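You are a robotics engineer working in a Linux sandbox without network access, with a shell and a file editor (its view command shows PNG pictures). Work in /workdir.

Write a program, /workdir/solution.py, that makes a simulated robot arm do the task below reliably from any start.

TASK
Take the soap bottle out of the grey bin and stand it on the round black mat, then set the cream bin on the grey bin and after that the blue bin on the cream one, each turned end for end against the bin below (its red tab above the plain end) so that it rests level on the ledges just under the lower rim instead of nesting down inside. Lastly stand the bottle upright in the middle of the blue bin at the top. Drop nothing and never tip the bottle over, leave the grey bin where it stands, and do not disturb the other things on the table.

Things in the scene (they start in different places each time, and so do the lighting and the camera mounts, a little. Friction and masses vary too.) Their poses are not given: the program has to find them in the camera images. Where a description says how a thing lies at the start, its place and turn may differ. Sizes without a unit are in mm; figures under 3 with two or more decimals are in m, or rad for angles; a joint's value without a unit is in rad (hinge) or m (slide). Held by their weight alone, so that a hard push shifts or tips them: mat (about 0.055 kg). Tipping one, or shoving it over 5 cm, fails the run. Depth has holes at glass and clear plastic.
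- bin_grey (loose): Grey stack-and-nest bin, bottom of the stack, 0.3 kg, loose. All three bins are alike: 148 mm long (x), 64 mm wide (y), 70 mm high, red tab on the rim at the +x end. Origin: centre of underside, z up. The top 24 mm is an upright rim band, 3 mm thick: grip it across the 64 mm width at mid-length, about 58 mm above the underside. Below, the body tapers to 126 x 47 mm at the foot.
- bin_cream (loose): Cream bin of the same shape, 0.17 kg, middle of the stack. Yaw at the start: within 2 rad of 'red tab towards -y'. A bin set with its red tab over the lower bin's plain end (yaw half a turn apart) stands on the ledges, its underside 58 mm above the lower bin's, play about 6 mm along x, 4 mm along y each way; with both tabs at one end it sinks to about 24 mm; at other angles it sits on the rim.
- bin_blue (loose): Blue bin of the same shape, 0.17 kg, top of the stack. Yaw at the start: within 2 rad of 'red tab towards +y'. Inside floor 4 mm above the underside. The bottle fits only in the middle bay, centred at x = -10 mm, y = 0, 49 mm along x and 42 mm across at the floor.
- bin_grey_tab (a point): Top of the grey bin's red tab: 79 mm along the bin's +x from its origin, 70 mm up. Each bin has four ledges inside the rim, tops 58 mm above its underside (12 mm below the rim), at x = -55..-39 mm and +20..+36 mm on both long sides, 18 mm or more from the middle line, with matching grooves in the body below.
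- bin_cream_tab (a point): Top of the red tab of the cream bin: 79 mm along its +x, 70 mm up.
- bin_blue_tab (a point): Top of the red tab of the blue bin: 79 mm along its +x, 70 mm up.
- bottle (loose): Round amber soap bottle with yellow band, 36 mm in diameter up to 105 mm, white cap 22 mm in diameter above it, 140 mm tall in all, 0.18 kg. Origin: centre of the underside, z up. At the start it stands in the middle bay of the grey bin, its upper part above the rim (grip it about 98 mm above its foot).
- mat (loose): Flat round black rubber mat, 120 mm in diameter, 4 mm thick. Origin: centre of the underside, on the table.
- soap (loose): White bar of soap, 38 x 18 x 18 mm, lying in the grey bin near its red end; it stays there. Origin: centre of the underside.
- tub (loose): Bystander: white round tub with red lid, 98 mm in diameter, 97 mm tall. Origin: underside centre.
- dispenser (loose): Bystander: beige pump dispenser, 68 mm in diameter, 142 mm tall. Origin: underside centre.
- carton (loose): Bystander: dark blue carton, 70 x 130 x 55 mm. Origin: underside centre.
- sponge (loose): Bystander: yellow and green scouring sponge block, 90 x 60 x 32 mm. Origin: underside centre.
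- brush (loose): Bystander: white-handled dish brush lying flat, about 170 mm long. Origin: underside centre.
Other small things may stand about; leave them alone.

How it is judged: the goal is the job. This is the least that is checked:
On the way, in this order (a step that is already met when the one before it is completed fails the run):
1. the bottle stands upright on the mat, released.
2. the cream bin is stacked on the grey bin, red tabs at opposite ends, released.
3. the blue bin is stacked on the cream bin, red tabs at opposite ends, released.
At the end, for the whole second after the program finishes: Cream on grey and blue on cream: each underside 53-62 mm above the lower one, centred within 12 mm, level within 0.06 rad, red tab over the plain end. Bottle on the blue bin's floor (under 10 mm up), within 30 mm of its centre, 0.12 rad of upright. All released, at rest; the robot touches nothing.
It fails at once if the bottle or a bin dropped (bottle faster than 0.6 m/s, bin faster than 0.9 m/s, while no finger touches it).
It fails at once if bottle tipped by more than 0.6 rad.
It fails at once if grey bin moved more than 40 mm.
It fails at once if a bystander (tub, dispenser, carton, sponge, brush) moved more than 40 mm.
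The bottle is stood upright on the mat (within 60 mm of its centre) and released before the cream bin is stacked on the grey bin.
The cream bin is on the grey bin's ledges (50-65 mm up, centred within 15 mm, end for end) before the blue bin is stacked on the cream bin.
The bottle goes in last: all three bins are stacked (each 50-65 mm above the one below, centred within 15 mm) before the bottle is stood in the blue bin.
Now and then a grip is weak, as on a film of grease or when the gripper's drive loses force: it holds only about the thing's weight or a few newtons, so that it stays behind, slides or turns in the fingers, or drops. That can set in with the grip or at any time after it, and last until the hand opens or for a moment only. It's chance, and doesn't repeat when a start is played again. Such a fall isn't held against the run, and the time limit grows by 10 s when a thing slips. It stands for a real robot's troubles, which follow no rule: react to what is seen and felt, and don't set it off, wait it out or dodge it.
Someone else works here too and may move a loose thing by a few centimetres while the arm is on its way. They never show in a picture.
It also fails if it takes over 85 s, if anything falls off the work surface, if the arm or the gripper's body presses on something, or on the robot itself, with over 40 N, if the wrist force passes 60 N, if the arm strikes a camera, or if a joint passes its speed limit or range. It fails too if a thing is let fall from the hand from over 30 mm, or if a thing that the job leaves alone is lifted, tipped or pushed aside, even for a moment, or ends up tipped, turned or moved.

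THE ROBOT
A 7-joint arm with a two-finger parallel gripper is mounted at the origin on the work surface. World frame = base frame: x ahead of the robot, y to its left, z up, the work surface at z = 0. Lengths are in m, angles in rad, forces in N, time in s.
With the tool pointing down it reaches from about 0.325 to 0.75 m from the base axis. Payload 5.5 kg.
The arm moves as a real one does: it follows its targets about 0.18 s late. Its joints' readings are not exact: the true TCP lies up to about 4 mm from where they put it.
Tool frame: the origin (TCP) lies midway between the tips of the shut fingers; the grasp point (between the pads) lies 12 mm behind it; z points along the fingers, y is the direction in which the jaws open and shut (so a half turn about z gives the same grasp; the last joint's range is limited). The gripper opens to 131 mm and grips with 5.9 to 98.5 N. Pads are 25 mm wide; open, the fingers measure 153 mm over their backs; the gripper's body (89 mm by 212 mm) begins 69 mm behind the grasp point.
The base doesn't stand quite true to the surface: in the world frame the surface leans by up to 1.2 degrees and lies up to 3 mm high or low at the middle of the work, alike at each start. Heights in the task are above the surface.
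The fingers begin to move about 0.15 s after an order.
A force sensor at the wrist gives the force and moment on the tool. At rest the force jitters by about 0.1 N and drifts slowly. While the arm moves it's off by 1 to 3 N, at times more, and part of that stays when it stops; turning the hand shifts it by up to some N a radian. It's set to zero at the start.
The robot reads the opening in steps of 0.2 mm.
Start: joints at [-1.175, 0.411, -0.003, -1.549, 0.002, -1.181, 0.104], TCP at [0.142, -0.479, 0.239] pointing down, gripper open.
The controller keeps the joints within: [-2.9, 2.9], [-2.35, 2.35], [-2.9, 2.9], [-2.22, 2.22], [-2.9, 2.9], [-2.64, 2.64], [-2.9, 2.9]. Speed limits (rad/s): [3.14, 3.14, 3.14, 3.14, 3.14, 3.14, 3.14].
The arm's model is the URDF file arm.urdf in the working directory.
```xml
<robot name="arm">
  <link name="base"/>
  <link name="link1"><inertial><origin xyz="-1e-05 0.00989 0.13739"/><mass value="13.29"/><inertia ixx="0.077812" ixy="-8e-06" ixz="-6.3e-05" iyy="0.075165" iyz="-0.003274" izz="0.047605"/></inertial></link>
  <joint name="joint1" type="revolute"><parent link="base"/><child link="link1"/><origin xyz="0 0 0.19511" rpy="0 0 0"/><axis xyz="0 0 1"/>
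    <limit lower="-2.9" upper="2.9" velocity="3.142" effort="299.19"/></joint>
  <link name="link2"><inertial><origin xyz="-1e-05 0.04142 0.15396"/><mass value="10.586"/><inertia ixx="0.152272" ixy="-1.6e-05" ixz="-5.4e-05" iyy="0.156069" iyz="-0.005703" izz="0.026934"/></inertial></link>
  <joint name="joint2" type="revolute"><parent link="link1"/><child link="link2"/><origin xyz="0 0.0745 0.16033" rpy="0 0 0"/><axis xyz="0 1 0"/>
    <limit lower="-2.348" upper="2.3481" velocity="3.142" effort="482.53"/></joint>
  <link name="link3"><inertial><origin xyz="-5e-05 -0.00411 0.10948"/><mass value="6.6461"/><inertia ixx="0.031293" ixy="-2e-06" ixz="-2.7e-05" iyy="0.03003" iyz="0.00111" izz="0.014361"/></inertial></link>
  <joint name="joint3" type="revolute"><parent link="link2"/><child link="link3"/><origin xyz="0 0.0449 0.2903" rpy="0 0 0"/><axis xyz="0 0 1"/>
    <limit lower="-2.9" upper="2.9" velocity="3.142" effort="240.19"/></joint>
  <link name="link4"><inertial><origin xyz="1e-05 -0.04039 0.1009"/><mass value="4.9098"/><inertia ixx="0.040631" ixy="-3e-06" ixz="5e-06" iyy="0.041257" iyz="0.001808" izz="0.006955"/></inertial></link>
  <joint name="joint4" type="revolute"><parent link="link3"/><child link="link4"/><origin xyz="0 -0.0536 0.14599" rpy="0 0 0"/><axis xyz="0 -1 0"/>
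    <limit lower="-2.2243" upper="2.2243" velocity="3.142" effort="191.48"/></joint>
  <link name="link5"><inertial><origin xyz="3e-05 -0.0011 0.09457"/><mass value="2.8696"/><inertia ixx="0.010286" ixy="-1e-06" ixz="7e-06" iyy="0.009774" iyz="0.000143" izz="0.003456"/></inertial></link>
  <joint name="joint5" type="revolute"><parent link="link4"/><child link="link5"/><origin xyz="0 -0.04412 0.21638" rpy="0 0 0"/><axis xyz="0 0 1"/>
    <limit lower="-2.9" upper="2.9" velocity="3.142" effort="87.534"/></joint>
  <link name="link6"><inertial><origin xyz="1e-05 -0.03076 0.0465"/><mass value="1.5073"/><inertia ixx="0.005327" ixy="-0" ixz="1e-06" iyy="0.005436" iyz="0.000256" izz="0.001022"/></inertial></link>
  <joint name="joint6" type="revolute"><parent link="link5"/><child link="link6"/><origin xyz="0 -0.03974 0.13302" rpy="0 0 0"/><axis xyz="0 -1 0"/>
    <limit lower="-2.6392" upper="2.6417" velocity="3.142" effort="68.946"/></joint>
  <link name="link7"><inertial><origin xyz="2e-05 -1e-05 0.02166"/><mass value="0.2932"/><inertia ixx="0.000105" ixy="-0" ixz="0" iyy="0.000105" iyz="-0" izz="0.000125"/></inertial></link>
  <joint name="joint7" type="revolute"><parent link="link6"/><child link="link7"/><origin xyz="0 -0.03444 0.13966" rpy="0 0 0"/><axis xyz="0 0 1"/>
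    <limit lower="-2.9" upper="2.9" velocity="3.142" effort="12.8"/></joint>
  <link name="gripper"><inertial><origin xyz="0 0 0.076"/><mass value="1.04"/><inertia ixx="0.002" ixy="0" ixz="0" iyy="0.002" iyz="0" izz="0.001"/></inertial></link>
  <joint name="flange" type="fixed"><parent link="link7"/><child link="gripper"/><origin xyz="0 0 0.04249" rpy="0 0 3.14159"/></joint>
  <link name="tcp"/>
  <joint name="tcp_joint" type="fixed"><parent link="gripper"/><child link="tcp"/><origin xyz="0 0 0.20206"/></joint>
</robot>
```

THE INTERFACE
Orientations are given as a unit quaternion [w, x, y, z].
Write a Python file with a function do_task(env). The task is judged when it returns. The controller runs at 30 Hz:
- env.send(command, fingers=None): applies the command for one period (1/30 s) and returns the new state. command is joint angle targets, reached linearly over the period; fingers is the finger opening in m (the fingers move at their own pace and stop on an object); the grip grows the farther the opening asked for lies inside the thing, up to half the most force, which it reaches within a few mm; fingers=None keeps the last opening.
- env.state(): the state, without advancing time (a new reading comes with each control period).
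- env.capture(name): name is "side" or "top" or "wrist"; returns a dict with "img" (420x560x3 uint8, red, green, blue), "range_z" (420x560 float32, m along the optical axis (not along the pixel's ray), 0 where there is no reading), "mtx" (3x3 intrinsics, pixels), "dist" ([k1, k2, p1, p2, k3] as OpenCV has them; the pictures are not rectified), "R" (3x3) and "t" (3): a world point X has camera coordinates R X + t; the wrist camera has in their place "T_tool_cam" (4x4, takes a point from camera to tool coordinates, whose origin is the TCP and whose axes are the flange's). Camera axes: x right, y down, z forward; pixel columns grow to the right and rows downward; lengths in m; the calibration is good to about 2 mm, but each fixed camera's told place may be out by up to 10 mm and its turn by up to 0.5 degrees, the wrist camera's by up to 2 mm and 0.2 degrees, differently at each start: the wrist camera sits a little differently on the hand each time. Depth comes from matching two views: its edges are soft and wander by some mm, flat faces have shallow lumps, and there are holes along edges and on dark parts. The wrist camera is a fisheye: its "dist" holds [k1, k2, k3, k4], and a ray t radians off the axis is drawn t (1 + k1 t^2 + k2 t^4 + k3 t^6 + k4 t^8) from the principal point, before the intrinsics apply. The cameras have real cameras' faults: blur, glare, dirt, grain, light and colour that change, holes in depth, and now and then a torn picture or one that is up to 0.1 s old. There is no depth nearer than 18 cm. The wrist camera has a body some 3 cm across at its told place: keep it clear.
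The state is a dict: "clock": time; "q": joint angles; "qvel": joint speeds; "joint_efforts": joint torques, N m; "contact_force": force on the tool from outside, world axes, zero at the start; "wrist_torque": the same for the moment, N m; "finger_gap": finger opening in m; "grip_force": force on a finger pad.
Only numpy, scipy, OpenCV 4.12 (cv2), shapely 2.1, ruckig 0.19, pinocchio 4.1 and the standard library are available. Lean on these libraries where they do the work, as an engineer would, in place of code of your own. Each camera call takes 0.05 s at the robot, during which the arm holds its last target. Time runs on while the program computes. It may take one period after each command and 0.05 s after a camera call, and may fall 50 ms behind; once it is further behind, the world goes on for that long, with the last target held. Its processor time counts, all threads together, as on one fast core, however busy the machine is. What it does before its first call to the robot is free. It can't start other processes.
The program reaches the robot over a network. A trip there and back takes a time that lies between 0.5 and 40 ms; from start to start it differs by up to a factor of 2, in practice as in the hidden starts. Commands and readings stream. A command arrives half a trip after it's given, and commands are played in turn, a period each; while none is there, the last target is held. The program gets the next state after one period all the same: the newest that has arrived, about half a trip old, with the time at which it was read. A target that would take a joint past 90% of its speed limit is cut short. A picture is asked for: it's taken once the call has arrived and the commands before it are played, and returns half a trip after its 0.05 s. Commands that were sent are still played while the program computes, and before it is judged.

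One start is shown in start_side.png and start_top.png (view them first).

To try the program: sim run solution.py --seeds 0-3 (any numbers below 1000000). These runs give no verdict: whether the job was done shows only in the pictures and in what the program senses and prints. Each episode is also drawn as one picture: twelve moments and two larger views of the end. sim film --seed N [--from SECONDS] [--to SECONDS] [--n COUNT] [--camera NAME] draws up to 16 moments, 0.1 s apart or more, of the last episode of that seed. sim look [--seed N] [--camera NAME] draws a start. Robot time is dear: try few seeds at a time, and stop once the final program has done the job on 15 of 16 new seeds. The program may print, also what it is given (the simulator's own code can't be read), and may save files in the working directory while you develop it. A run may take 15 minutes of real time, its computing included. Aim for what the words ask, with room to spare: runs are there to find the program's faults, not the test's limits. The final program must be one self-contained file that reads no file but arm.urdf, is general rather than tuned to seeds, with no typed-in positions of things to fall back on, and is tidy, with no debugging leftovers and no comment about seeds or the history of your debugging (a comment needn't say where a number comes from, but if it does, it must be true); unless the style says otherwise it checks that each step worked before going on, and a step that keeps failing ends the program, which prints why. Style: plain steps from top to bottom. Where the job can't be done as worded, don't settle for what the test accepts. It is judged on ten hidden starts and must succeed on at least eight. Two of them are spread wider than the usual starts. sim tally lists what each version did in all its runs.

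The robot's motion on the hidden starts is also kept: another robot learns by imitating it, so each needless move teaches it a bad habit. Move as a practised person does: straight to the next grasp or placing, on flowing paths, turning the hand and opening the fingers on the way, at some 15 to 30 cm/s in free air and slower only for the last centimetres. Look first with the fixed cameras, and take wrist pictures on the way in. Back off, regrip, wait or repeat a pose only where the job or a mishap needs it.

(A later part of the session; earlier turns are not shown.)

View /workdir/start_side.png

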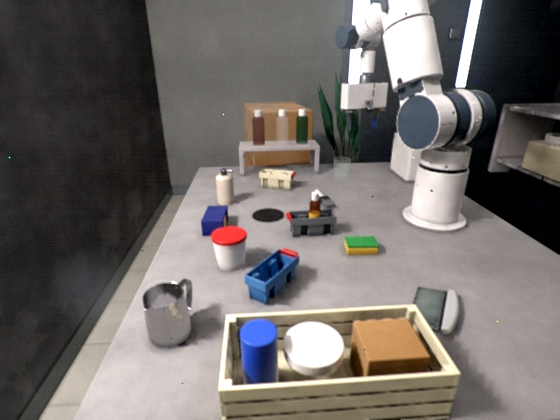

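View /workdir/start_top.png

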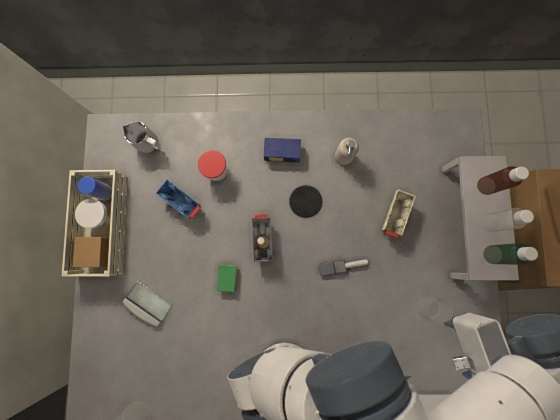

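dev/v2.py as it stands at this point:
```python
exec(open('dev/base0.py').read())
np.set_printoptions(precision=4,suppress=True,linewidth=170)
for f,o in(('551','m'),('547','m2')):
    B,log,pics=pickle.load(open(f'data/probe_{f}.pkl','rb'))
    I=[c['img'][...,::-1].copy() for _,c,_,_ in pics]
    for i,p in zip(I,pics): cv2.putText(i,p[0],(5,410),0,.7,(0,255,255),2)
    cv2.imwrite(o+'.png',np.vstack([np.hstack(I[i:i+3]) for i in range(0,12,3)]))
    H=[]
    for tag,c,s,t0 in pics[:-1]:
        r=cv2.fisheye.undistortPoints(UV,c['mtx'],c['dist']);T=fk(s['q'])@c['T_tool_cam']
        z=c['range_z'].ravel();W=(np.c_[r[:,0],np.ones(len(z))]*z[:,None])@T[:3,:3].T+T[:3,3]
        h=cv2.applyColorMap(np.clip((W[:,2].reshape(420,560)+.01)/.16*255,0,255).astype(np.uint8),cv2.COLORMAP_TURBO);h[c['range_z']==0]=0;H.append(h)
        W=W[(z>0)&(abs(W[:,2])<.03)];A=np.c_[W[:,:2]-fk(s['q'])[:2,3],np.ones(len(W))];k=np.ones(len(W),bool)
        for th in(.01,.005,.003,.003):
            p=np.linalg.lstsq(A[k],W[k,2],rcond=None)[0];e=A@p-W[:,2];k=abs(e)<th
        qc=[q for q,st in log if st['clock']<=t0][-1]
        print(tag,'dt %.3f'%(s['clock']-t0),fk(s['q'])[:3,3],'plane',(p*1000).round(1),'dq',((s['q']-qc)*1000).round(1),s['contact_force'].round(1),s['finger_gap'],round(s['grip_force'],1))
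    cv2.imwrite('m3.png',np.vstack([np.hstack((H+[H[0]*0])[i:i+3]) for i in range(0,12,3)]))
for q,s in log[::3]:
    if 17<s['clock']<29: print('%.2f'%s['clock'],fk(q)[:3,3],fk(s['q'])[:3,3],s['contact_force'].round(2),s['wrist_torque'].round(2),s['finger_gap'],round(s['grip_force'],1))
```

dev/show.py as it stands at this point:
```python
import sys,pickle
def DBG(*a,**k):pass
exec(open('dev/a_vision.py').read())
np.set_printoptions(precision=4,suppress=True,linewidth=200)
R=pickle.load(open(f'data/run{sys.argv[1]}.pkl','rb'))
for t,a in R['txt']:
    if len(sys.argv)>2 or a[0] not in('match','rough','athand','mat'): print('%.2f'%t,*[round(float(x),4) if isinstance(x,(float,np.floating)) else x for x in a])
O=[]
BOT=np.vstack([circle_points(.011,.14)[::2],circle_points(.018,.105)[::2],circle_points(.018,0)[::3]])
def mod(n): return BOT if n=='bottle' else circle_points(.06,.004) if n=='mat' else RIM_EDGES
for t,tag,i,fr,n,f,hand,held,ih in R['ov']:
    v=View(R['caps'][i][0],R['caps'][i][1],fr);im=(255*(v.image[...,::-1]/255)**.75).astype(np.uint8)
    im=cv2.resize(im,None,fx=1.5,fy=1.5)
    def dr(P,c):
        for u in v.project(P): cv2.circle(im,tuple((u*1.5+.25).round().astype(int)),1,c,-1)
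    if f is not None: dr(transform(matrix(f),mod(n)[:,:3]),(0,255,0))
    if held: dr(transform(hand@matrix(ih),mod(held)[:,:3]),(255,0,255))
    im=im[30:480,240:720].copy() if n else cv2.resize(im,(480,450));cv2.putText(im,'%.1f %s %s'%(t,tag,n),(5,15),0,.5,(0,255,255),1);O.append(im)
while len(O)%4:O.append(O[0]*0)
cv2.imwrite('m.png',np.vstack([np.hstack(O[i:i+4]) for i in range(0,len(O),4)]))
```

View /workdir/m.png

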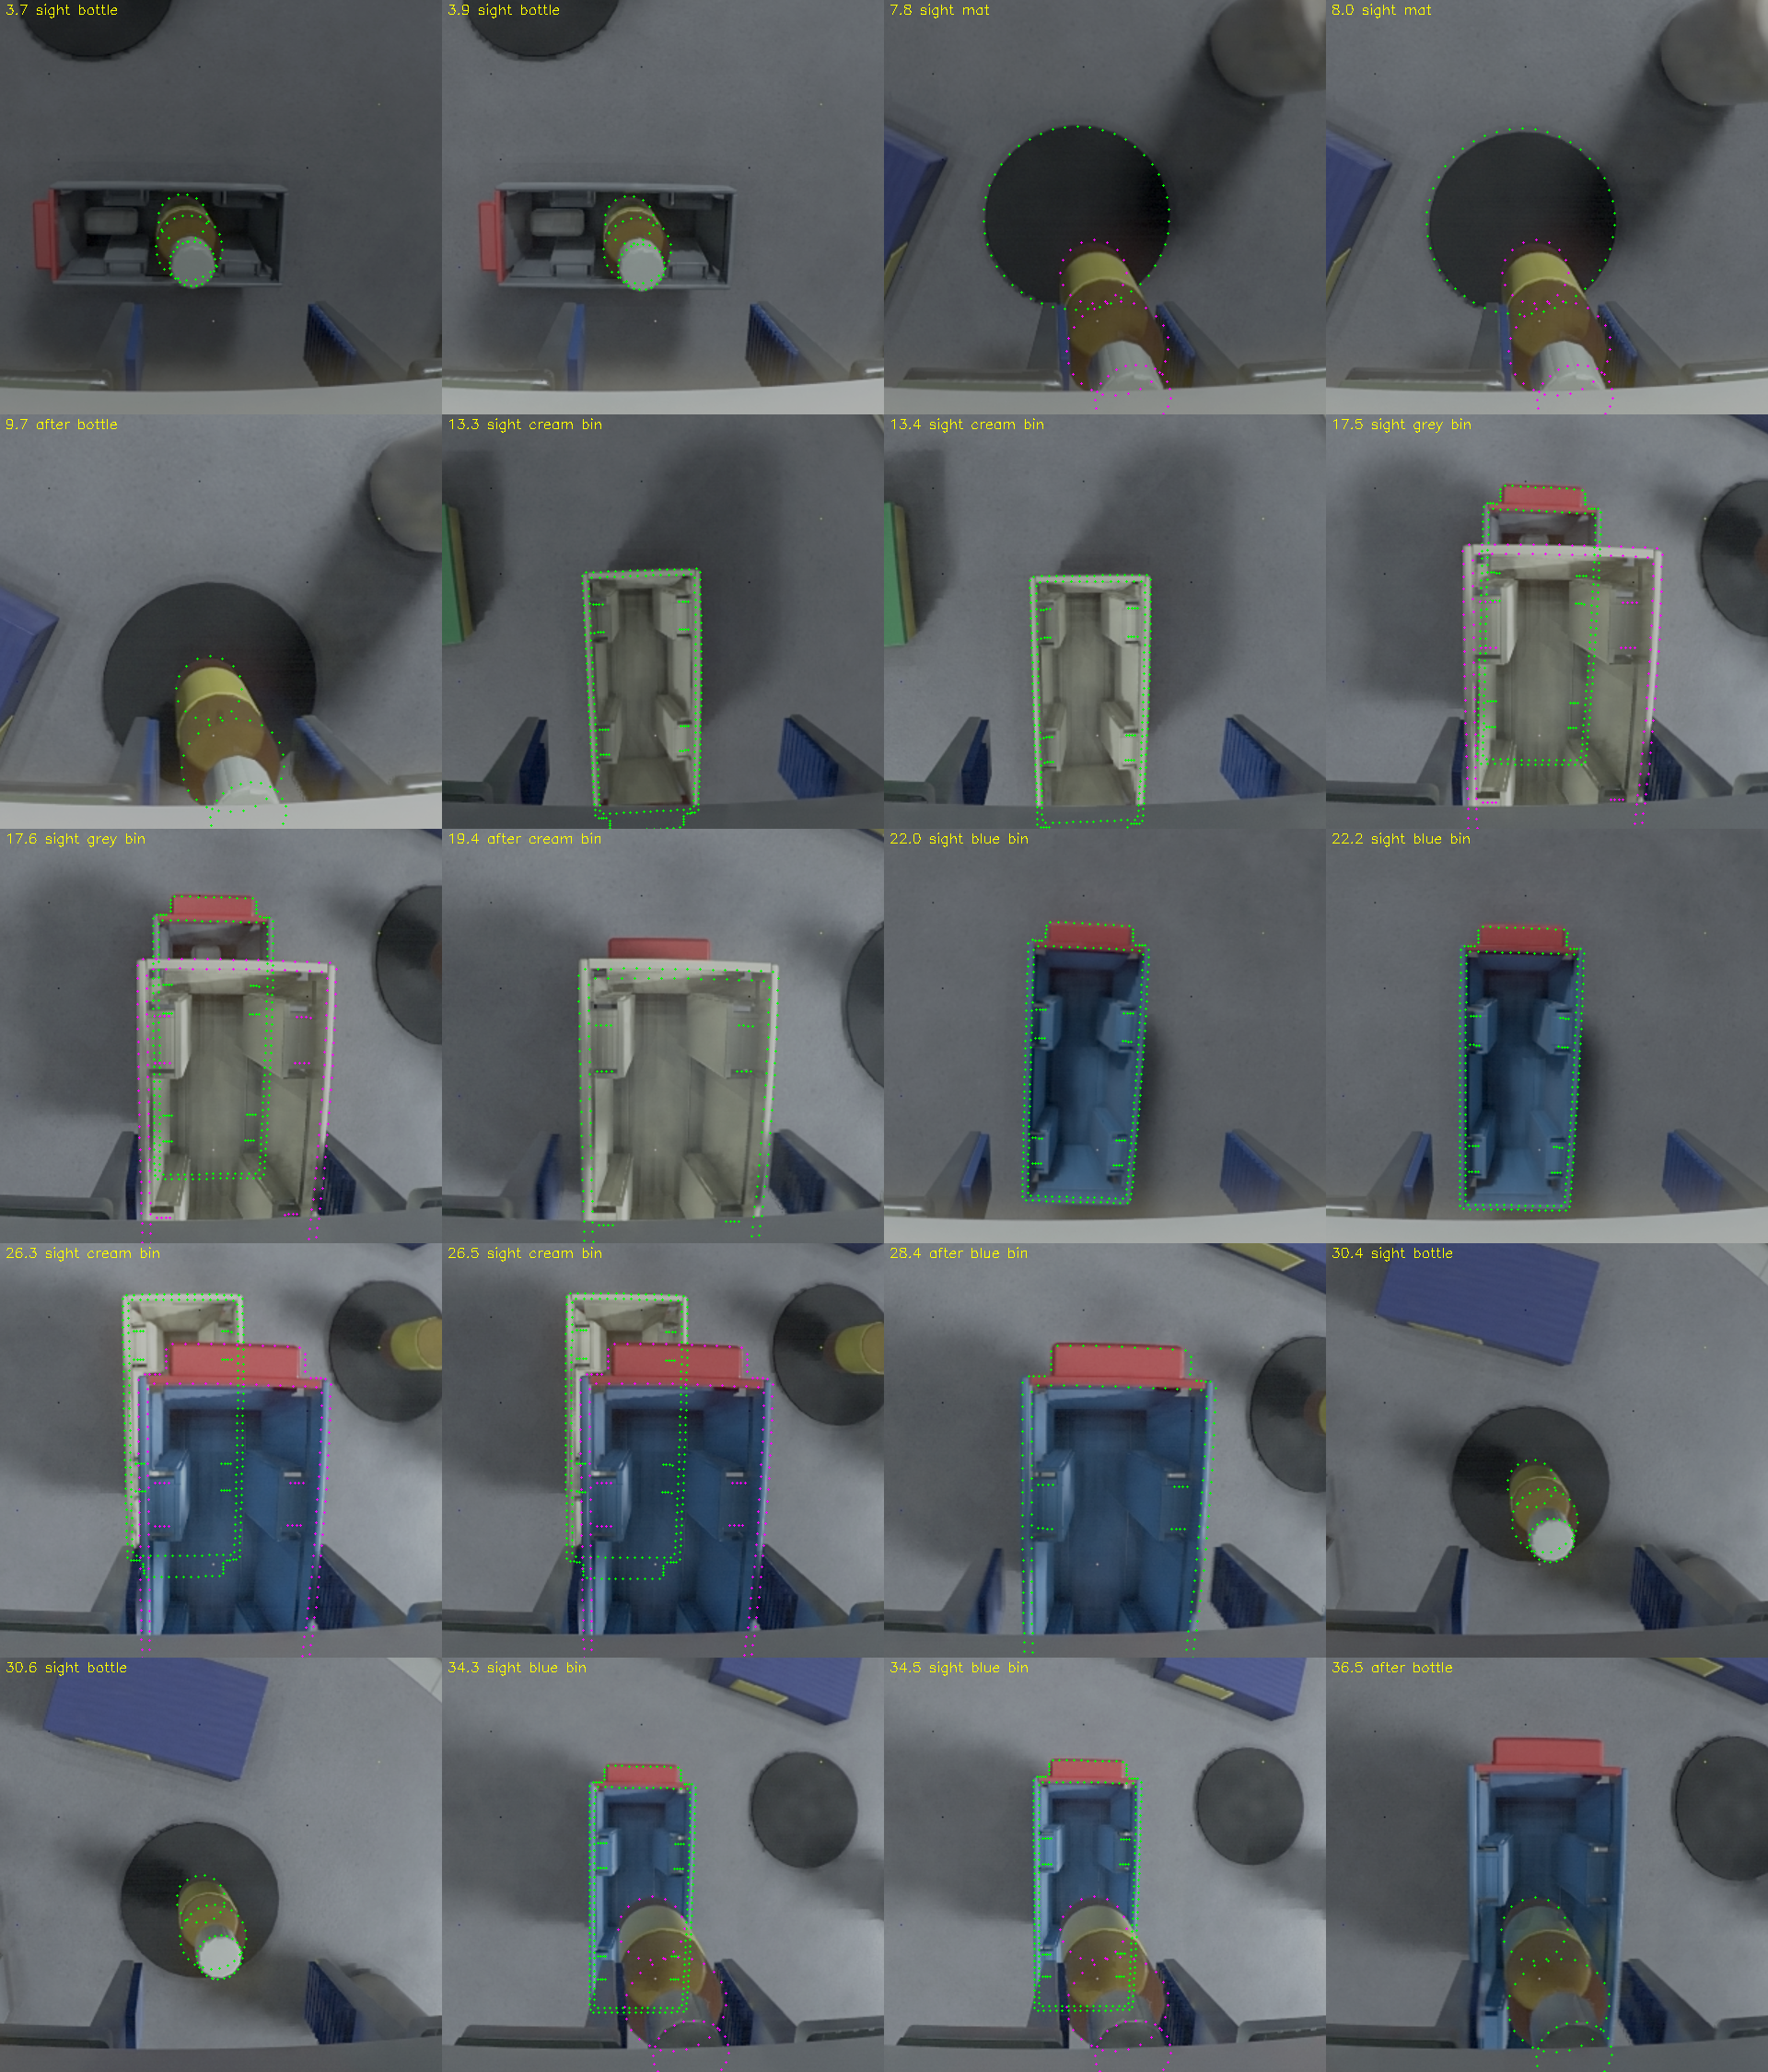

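View /workdir/pics/film_15_1.png

```bash
cd /workdir; cat > dev/tr.py <<'E'
import sys
exec(open('dev/base0.py').read())
np.set_printoptions(precision=4,suppress=True,linewidth=200)
R=pickle.load(open(f'data/run{sys.argv[1]}.pkl','rb'))
if len(sys.argv)>2:
  for q,f,s in R['log'][::int(sys.argv[4]) if len(sys.argv)>4 else 1]:
    if float(sys.argv[2])<s['clock']<float(sys.argv[3]): print('%.2f'%s['clock'],fk(q)[:3,3],fk(s['q'])[:3,3],s['contact_force'].round(1),round(f,3),round(s['finger_gap'],4),round(s['grip_force'],1))
else:
  L=R['log'];t=np.array([s['clock'] for _,_,s in L]);P=np.array([fk(s['q'])[:3,3] for _,_,s in L])
  v=np.r_[0,np.linalg.norm(np.diff(P,axis=0),axis=1)/np.maximum(np.diff(t),.01)]
  rows=[('z',P[:,2],0,.4),('speed',v,0,.4),('q7',[s['q'][6] for *_,s in L],-3,3),('fz',[s['contact_force'][2] for *_,s in L],-10,30),('grip',[s['grip_force'] for *_,s in L],0,60),('gap',[s['finger_gap'] for *_,s in L],0,.14)]
  im=np.full((160*len(rows),1800,3),255,np.uint8)
  for k in range(0,int(t[-1]),2): x=int(k/t[-1]*1790);cv2.line(im,(x,0),(x,2000),(225,)*3);cv2.putText(im,str(k),(x,950),0,.4,0)
  for i,(n,y,a,b) in enumerate(rows):
    cv2.line(im,(0,160*i+155),(1800,160*i+155),(180,)*3);cv2.putText(im,f'{n} {a}..{b}',(5,160*i+15),0,.5,0)
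    cv2.polylines(im,[np.c_[t/t[-1]*1790,160*i+155-150*(np.array(y)-a)/(b-a)].astype(np.int32)],0,(200,0,0),1,cv2.LINE_AA)
  cv2.imwrite('m2.png',im)
E
python3 dev/tr.py 1; python3 dev/tr.py 1 18.4 19.5; python3 dev/tr.py 1 35.9 36.6
```

View /workdir/m2.png

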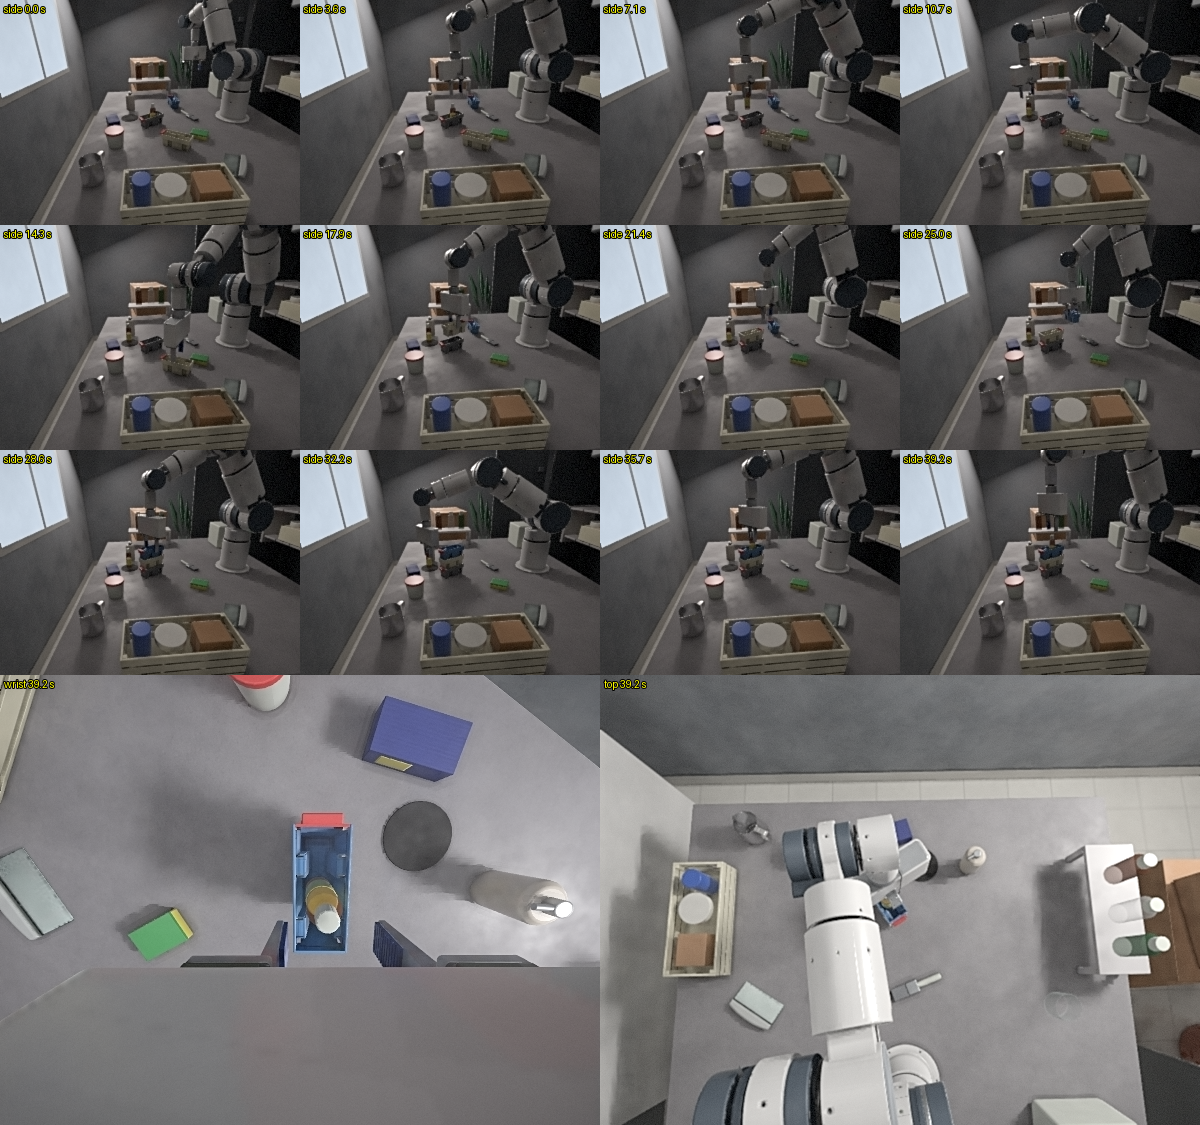

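```text
18.43 [0.5572 0.0454 0.1218] [0.5543 0.0435 0.1277] [ 0.   3.8 -1.6] 0.04 0.0639 49.2
18.46 [0.5572 0.0454 0.1208] [0.5549 0.044  0.1264] [-0.2  3.3 -1.6] 0.04 0.0639 49.2
18.49 [0.5573 0.0454 0.1198] [0.5555 0.0444 0.1253] [-0.6  3.8 -1.2] 0.04 0.0639 49.2
18.52 [0.5573 0.0454 0.1188] [0.5559 0.0446 0.1244] [-0.6  3.7 -1. ] 0.04 0.0639 49.2
18.56 [0.5573 0.0454 0.1178] [0.5565 0.0449 0.1236] [-0.6  3.  -1.7] 0.04 0.0639 49.2
18.59 [0.5573 0.0454 0.1168] [0.5571 0.0451 0.123 ] [-0.3  3.9 -1.8] 0.04 0.0639 49.2
18.62 [0.5573 0.0454 0.1158] [0.5578 0.0453 0.1223] [-0.3  3.  -1.8] 0.04 0.0639 49.2
18.66 [0.5573 0.0454 0.1148] [0.5583 0.0454 0.1216] [ 0.   3.2 -1.5] 0.04 0.0639 49.2
18.69 [0.5573 0.0455 0.1138] [0.5589 0.0456 0.1209] [ 0.4  3.  -1.3] 0.04 0.0639 49.2
18.73 [0.5573 0.0455 0.1128] [0.5594 0.0457 0.1201] [-0.   2.8 -1.3] 0.04 0.0639 49.2
18.76 [0.5573 0.0455 0.1118] [0.5599 0.0458 0.1193] [ 0.5  3.3 -0.9] 0.04 0.0639 49.2
18.79 [0.5573 0.0455 0.1108] [0.56   0.0458 0.1183] [ 0.   3.7 -0.9] 0.04 0.0639 49.2
18.82 [0.5573 0.0455 0.1098] [0.5596 0.0458 0.1172] [ 0.2  3.3 -1.1] 0.04 0.0639 49.2
18.86 [0.5573 0.0455 0.1088] [0.5591 0.0458 0.1159] [-0.2  3.4 -1. ] 0.04 0.0639 49.2
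18.89 [0.5573 0.0455 0.108 ] [0.5587 0.0457 0.1146] [-0.6  3.1 -1. ] 0.04 0.0639 49.2
18.93 [0.5573 0.0455 0.1073] [0.5584 0.0457 0.1134] [-0.1  3.4 -1.4] 0.04 0.0639 49.2
18.96 [0.5573 0.0455 0.1069] [0.5582 0.0457 0.1123] [ 0.1  3.2 -1.8] 0.04 0.0639 49.2
18.99 [0.5573 0.0455 0.1068] [0.5581 0.0457 0.1112] [-0.2  3.6 -1.8] 0.04 0.0639 49.2
19.02 [0.5573 0.0455 0.1068] [0.558  0.0457 0.1102] [-0.3  3.4 -1.3] 0.04 0.0639 49.2
19.06 [0.5573 0.0455 0.1068] [0.5578 0.0457 0.1093] [-0.3  3.2 -2.1] 0.04 0.0639 49.2
19.09 [0.5573 0.0455 0.1068] [0.5576 0.0457 0.1085] [-0.2  3.1 -1.8] 0.04 0.0639 49.2
19.12 [0.5573 0.0455 0.1068] [0.5578 0.0455 0.1084] [-2.2  2.3  4.4] 0.04 0.0639 49.2
19.16 [0.5573 0.0455 0.1084] [0.558  0.0455 0.1083] [-1.9  3.1  6.5] 0.092 0.0639 49.2
19.19 [0.5573 0.0455 0.1084] [0.5581 0.0454 0.1083] [-2.5  2.9 10.3] 0.092 0.0639 49.3
19.23 [0.5573 0.0455 0.1084] [0.558  0.0454 0.1083] [-2.3  3.2  8.5] 0.092 0.0639 49.3
19.26 [0.5573 0.0455 0.1084] [0.558  0.0454 0.1083] [-2.7  2.7 10. ] 0.092 0.0639 49.3
19.29 [0.5573 0.0455 0.1084] [0.558  0.0455 0.1083] [-2.4  3.2  9.4] 0.092 0.0639 49.3
19.32 [0.5573 0.0455 0.1084] [0.5582 0.0455 0.1082] [0.1 2.7 1. ] 0.092 0.0647 0.0
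19.36 [0.5573 0.0455 0.1084] [0.5579 0.0457 0.1078] [-0.2  3.4  0. ] 0.092 0.0689 0.0
19.39 [0.5573 0.0455 0.1084] [0.5575 0.0458 0.1075] [-0.6  3.1 -0.7] 0.092 0.0749 0.0
35.93 [0.5475 0.039  0.2103] [0.5477 0.0385 0.2166] [ 0.1  3.3 -1.5] 0.012 0.0351 49.2
35.97 [0.5475 0.039  0.2093] [0.5477 0.0385 0.2155] [-0.4  3.4 -1.4] 0.012 0.0351 49.2
36.00 [0.5475 0.039  0.2084] [0.5477 0.0385 0.2145] [-0.4  3.1 -1.7] 0.012 0.0351 49.2
36.03 [0.5475 0.039  0.2077] [0.5477 0.0385 0.2135] [-0.4  3.5 -2.3] 0.012 0.0351 49.2
36.07 [0.5475 0.039  0.2072] [0.5477 0.0385 0.2124] [-0.1  3.7 -2.1] 0.012 0.0351 49.2
36.10 [0.5475 0.039  0.2071] [0.5477 0.0385 0.2114] [-0.4  3.4 -2.3] 0.012 0.0351 49.2
36.13 [0.5475 0.039  0.2071] [0.5476 0.0385 0.2104] [ 0.   3.4 -2.1] 0.012 0.0351 49.2
36.17 [0.5475 0.039  0.2071] [0.5476 0.0385 0.2095] [-0.4  3.6 -2.7] 0.012 0.0351 49.2
36.20 [0.5475 0.039  0.2071] [0.5475 0.0385 0.2088] [-0.7  3.4 -2.5] 0.012 0.0351 49.2
36.23 [0.5475 0.039  0.2071] [0.5475 0.0385 0.2082] [-0.1  3.5 -0.6] 0.012 0.0351 49.2
36.27 [0.5475 0.039  0.2071] [0.5476 0.0384 0.2082] [-1.6  3.8  3.1] 0.012 0.0351 49.2
36.30 [0.5475 0.039  0.2082] [0.5478 0.0384 0.2082] [-0.9  3.5  1.7] 0.064 0.0351 49.2
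36.33 [0.5475 0.039  0.2082] [0.5479 0.0385 0.2081] [-1.5  3.2  5.4] 0.064 0.0351 49.2
36.37 [0.5475 0.039  0.2082] [0.5479 0.0385 0.2081] [-1.5  3.3  4.1] 0.064 0.0351 49.2
36.40 [0.5475 0.039  0.2082] [0.5479 0.0385 0.2081] [-1.6  3.3  4.7] 0.064 0.0351 49.2
36.43 [0.5475 0.039  0.2082] [0.5479 0.0385 0.2081] [-1.2  3.4  4.8] 0.064 0.0351 49.2
36.47 [0.5475 0.039  0.2082] [0.5479 0.0385 0.2081] [-1.6  3.3  2.7] 0.064 0.0359 1.1
36.50 [0.5475 0.039  0.2082] [0.5479 0.0385 0.208 ] [-0.3  3.5  0.4] 0.064 0.0401 0.0
36.53 [0.5475 0.039  0.2082] [0.5478 0.0386 0.2078] [-0.2  3.5 -0.1] 0.064 0.0461 0.0
```

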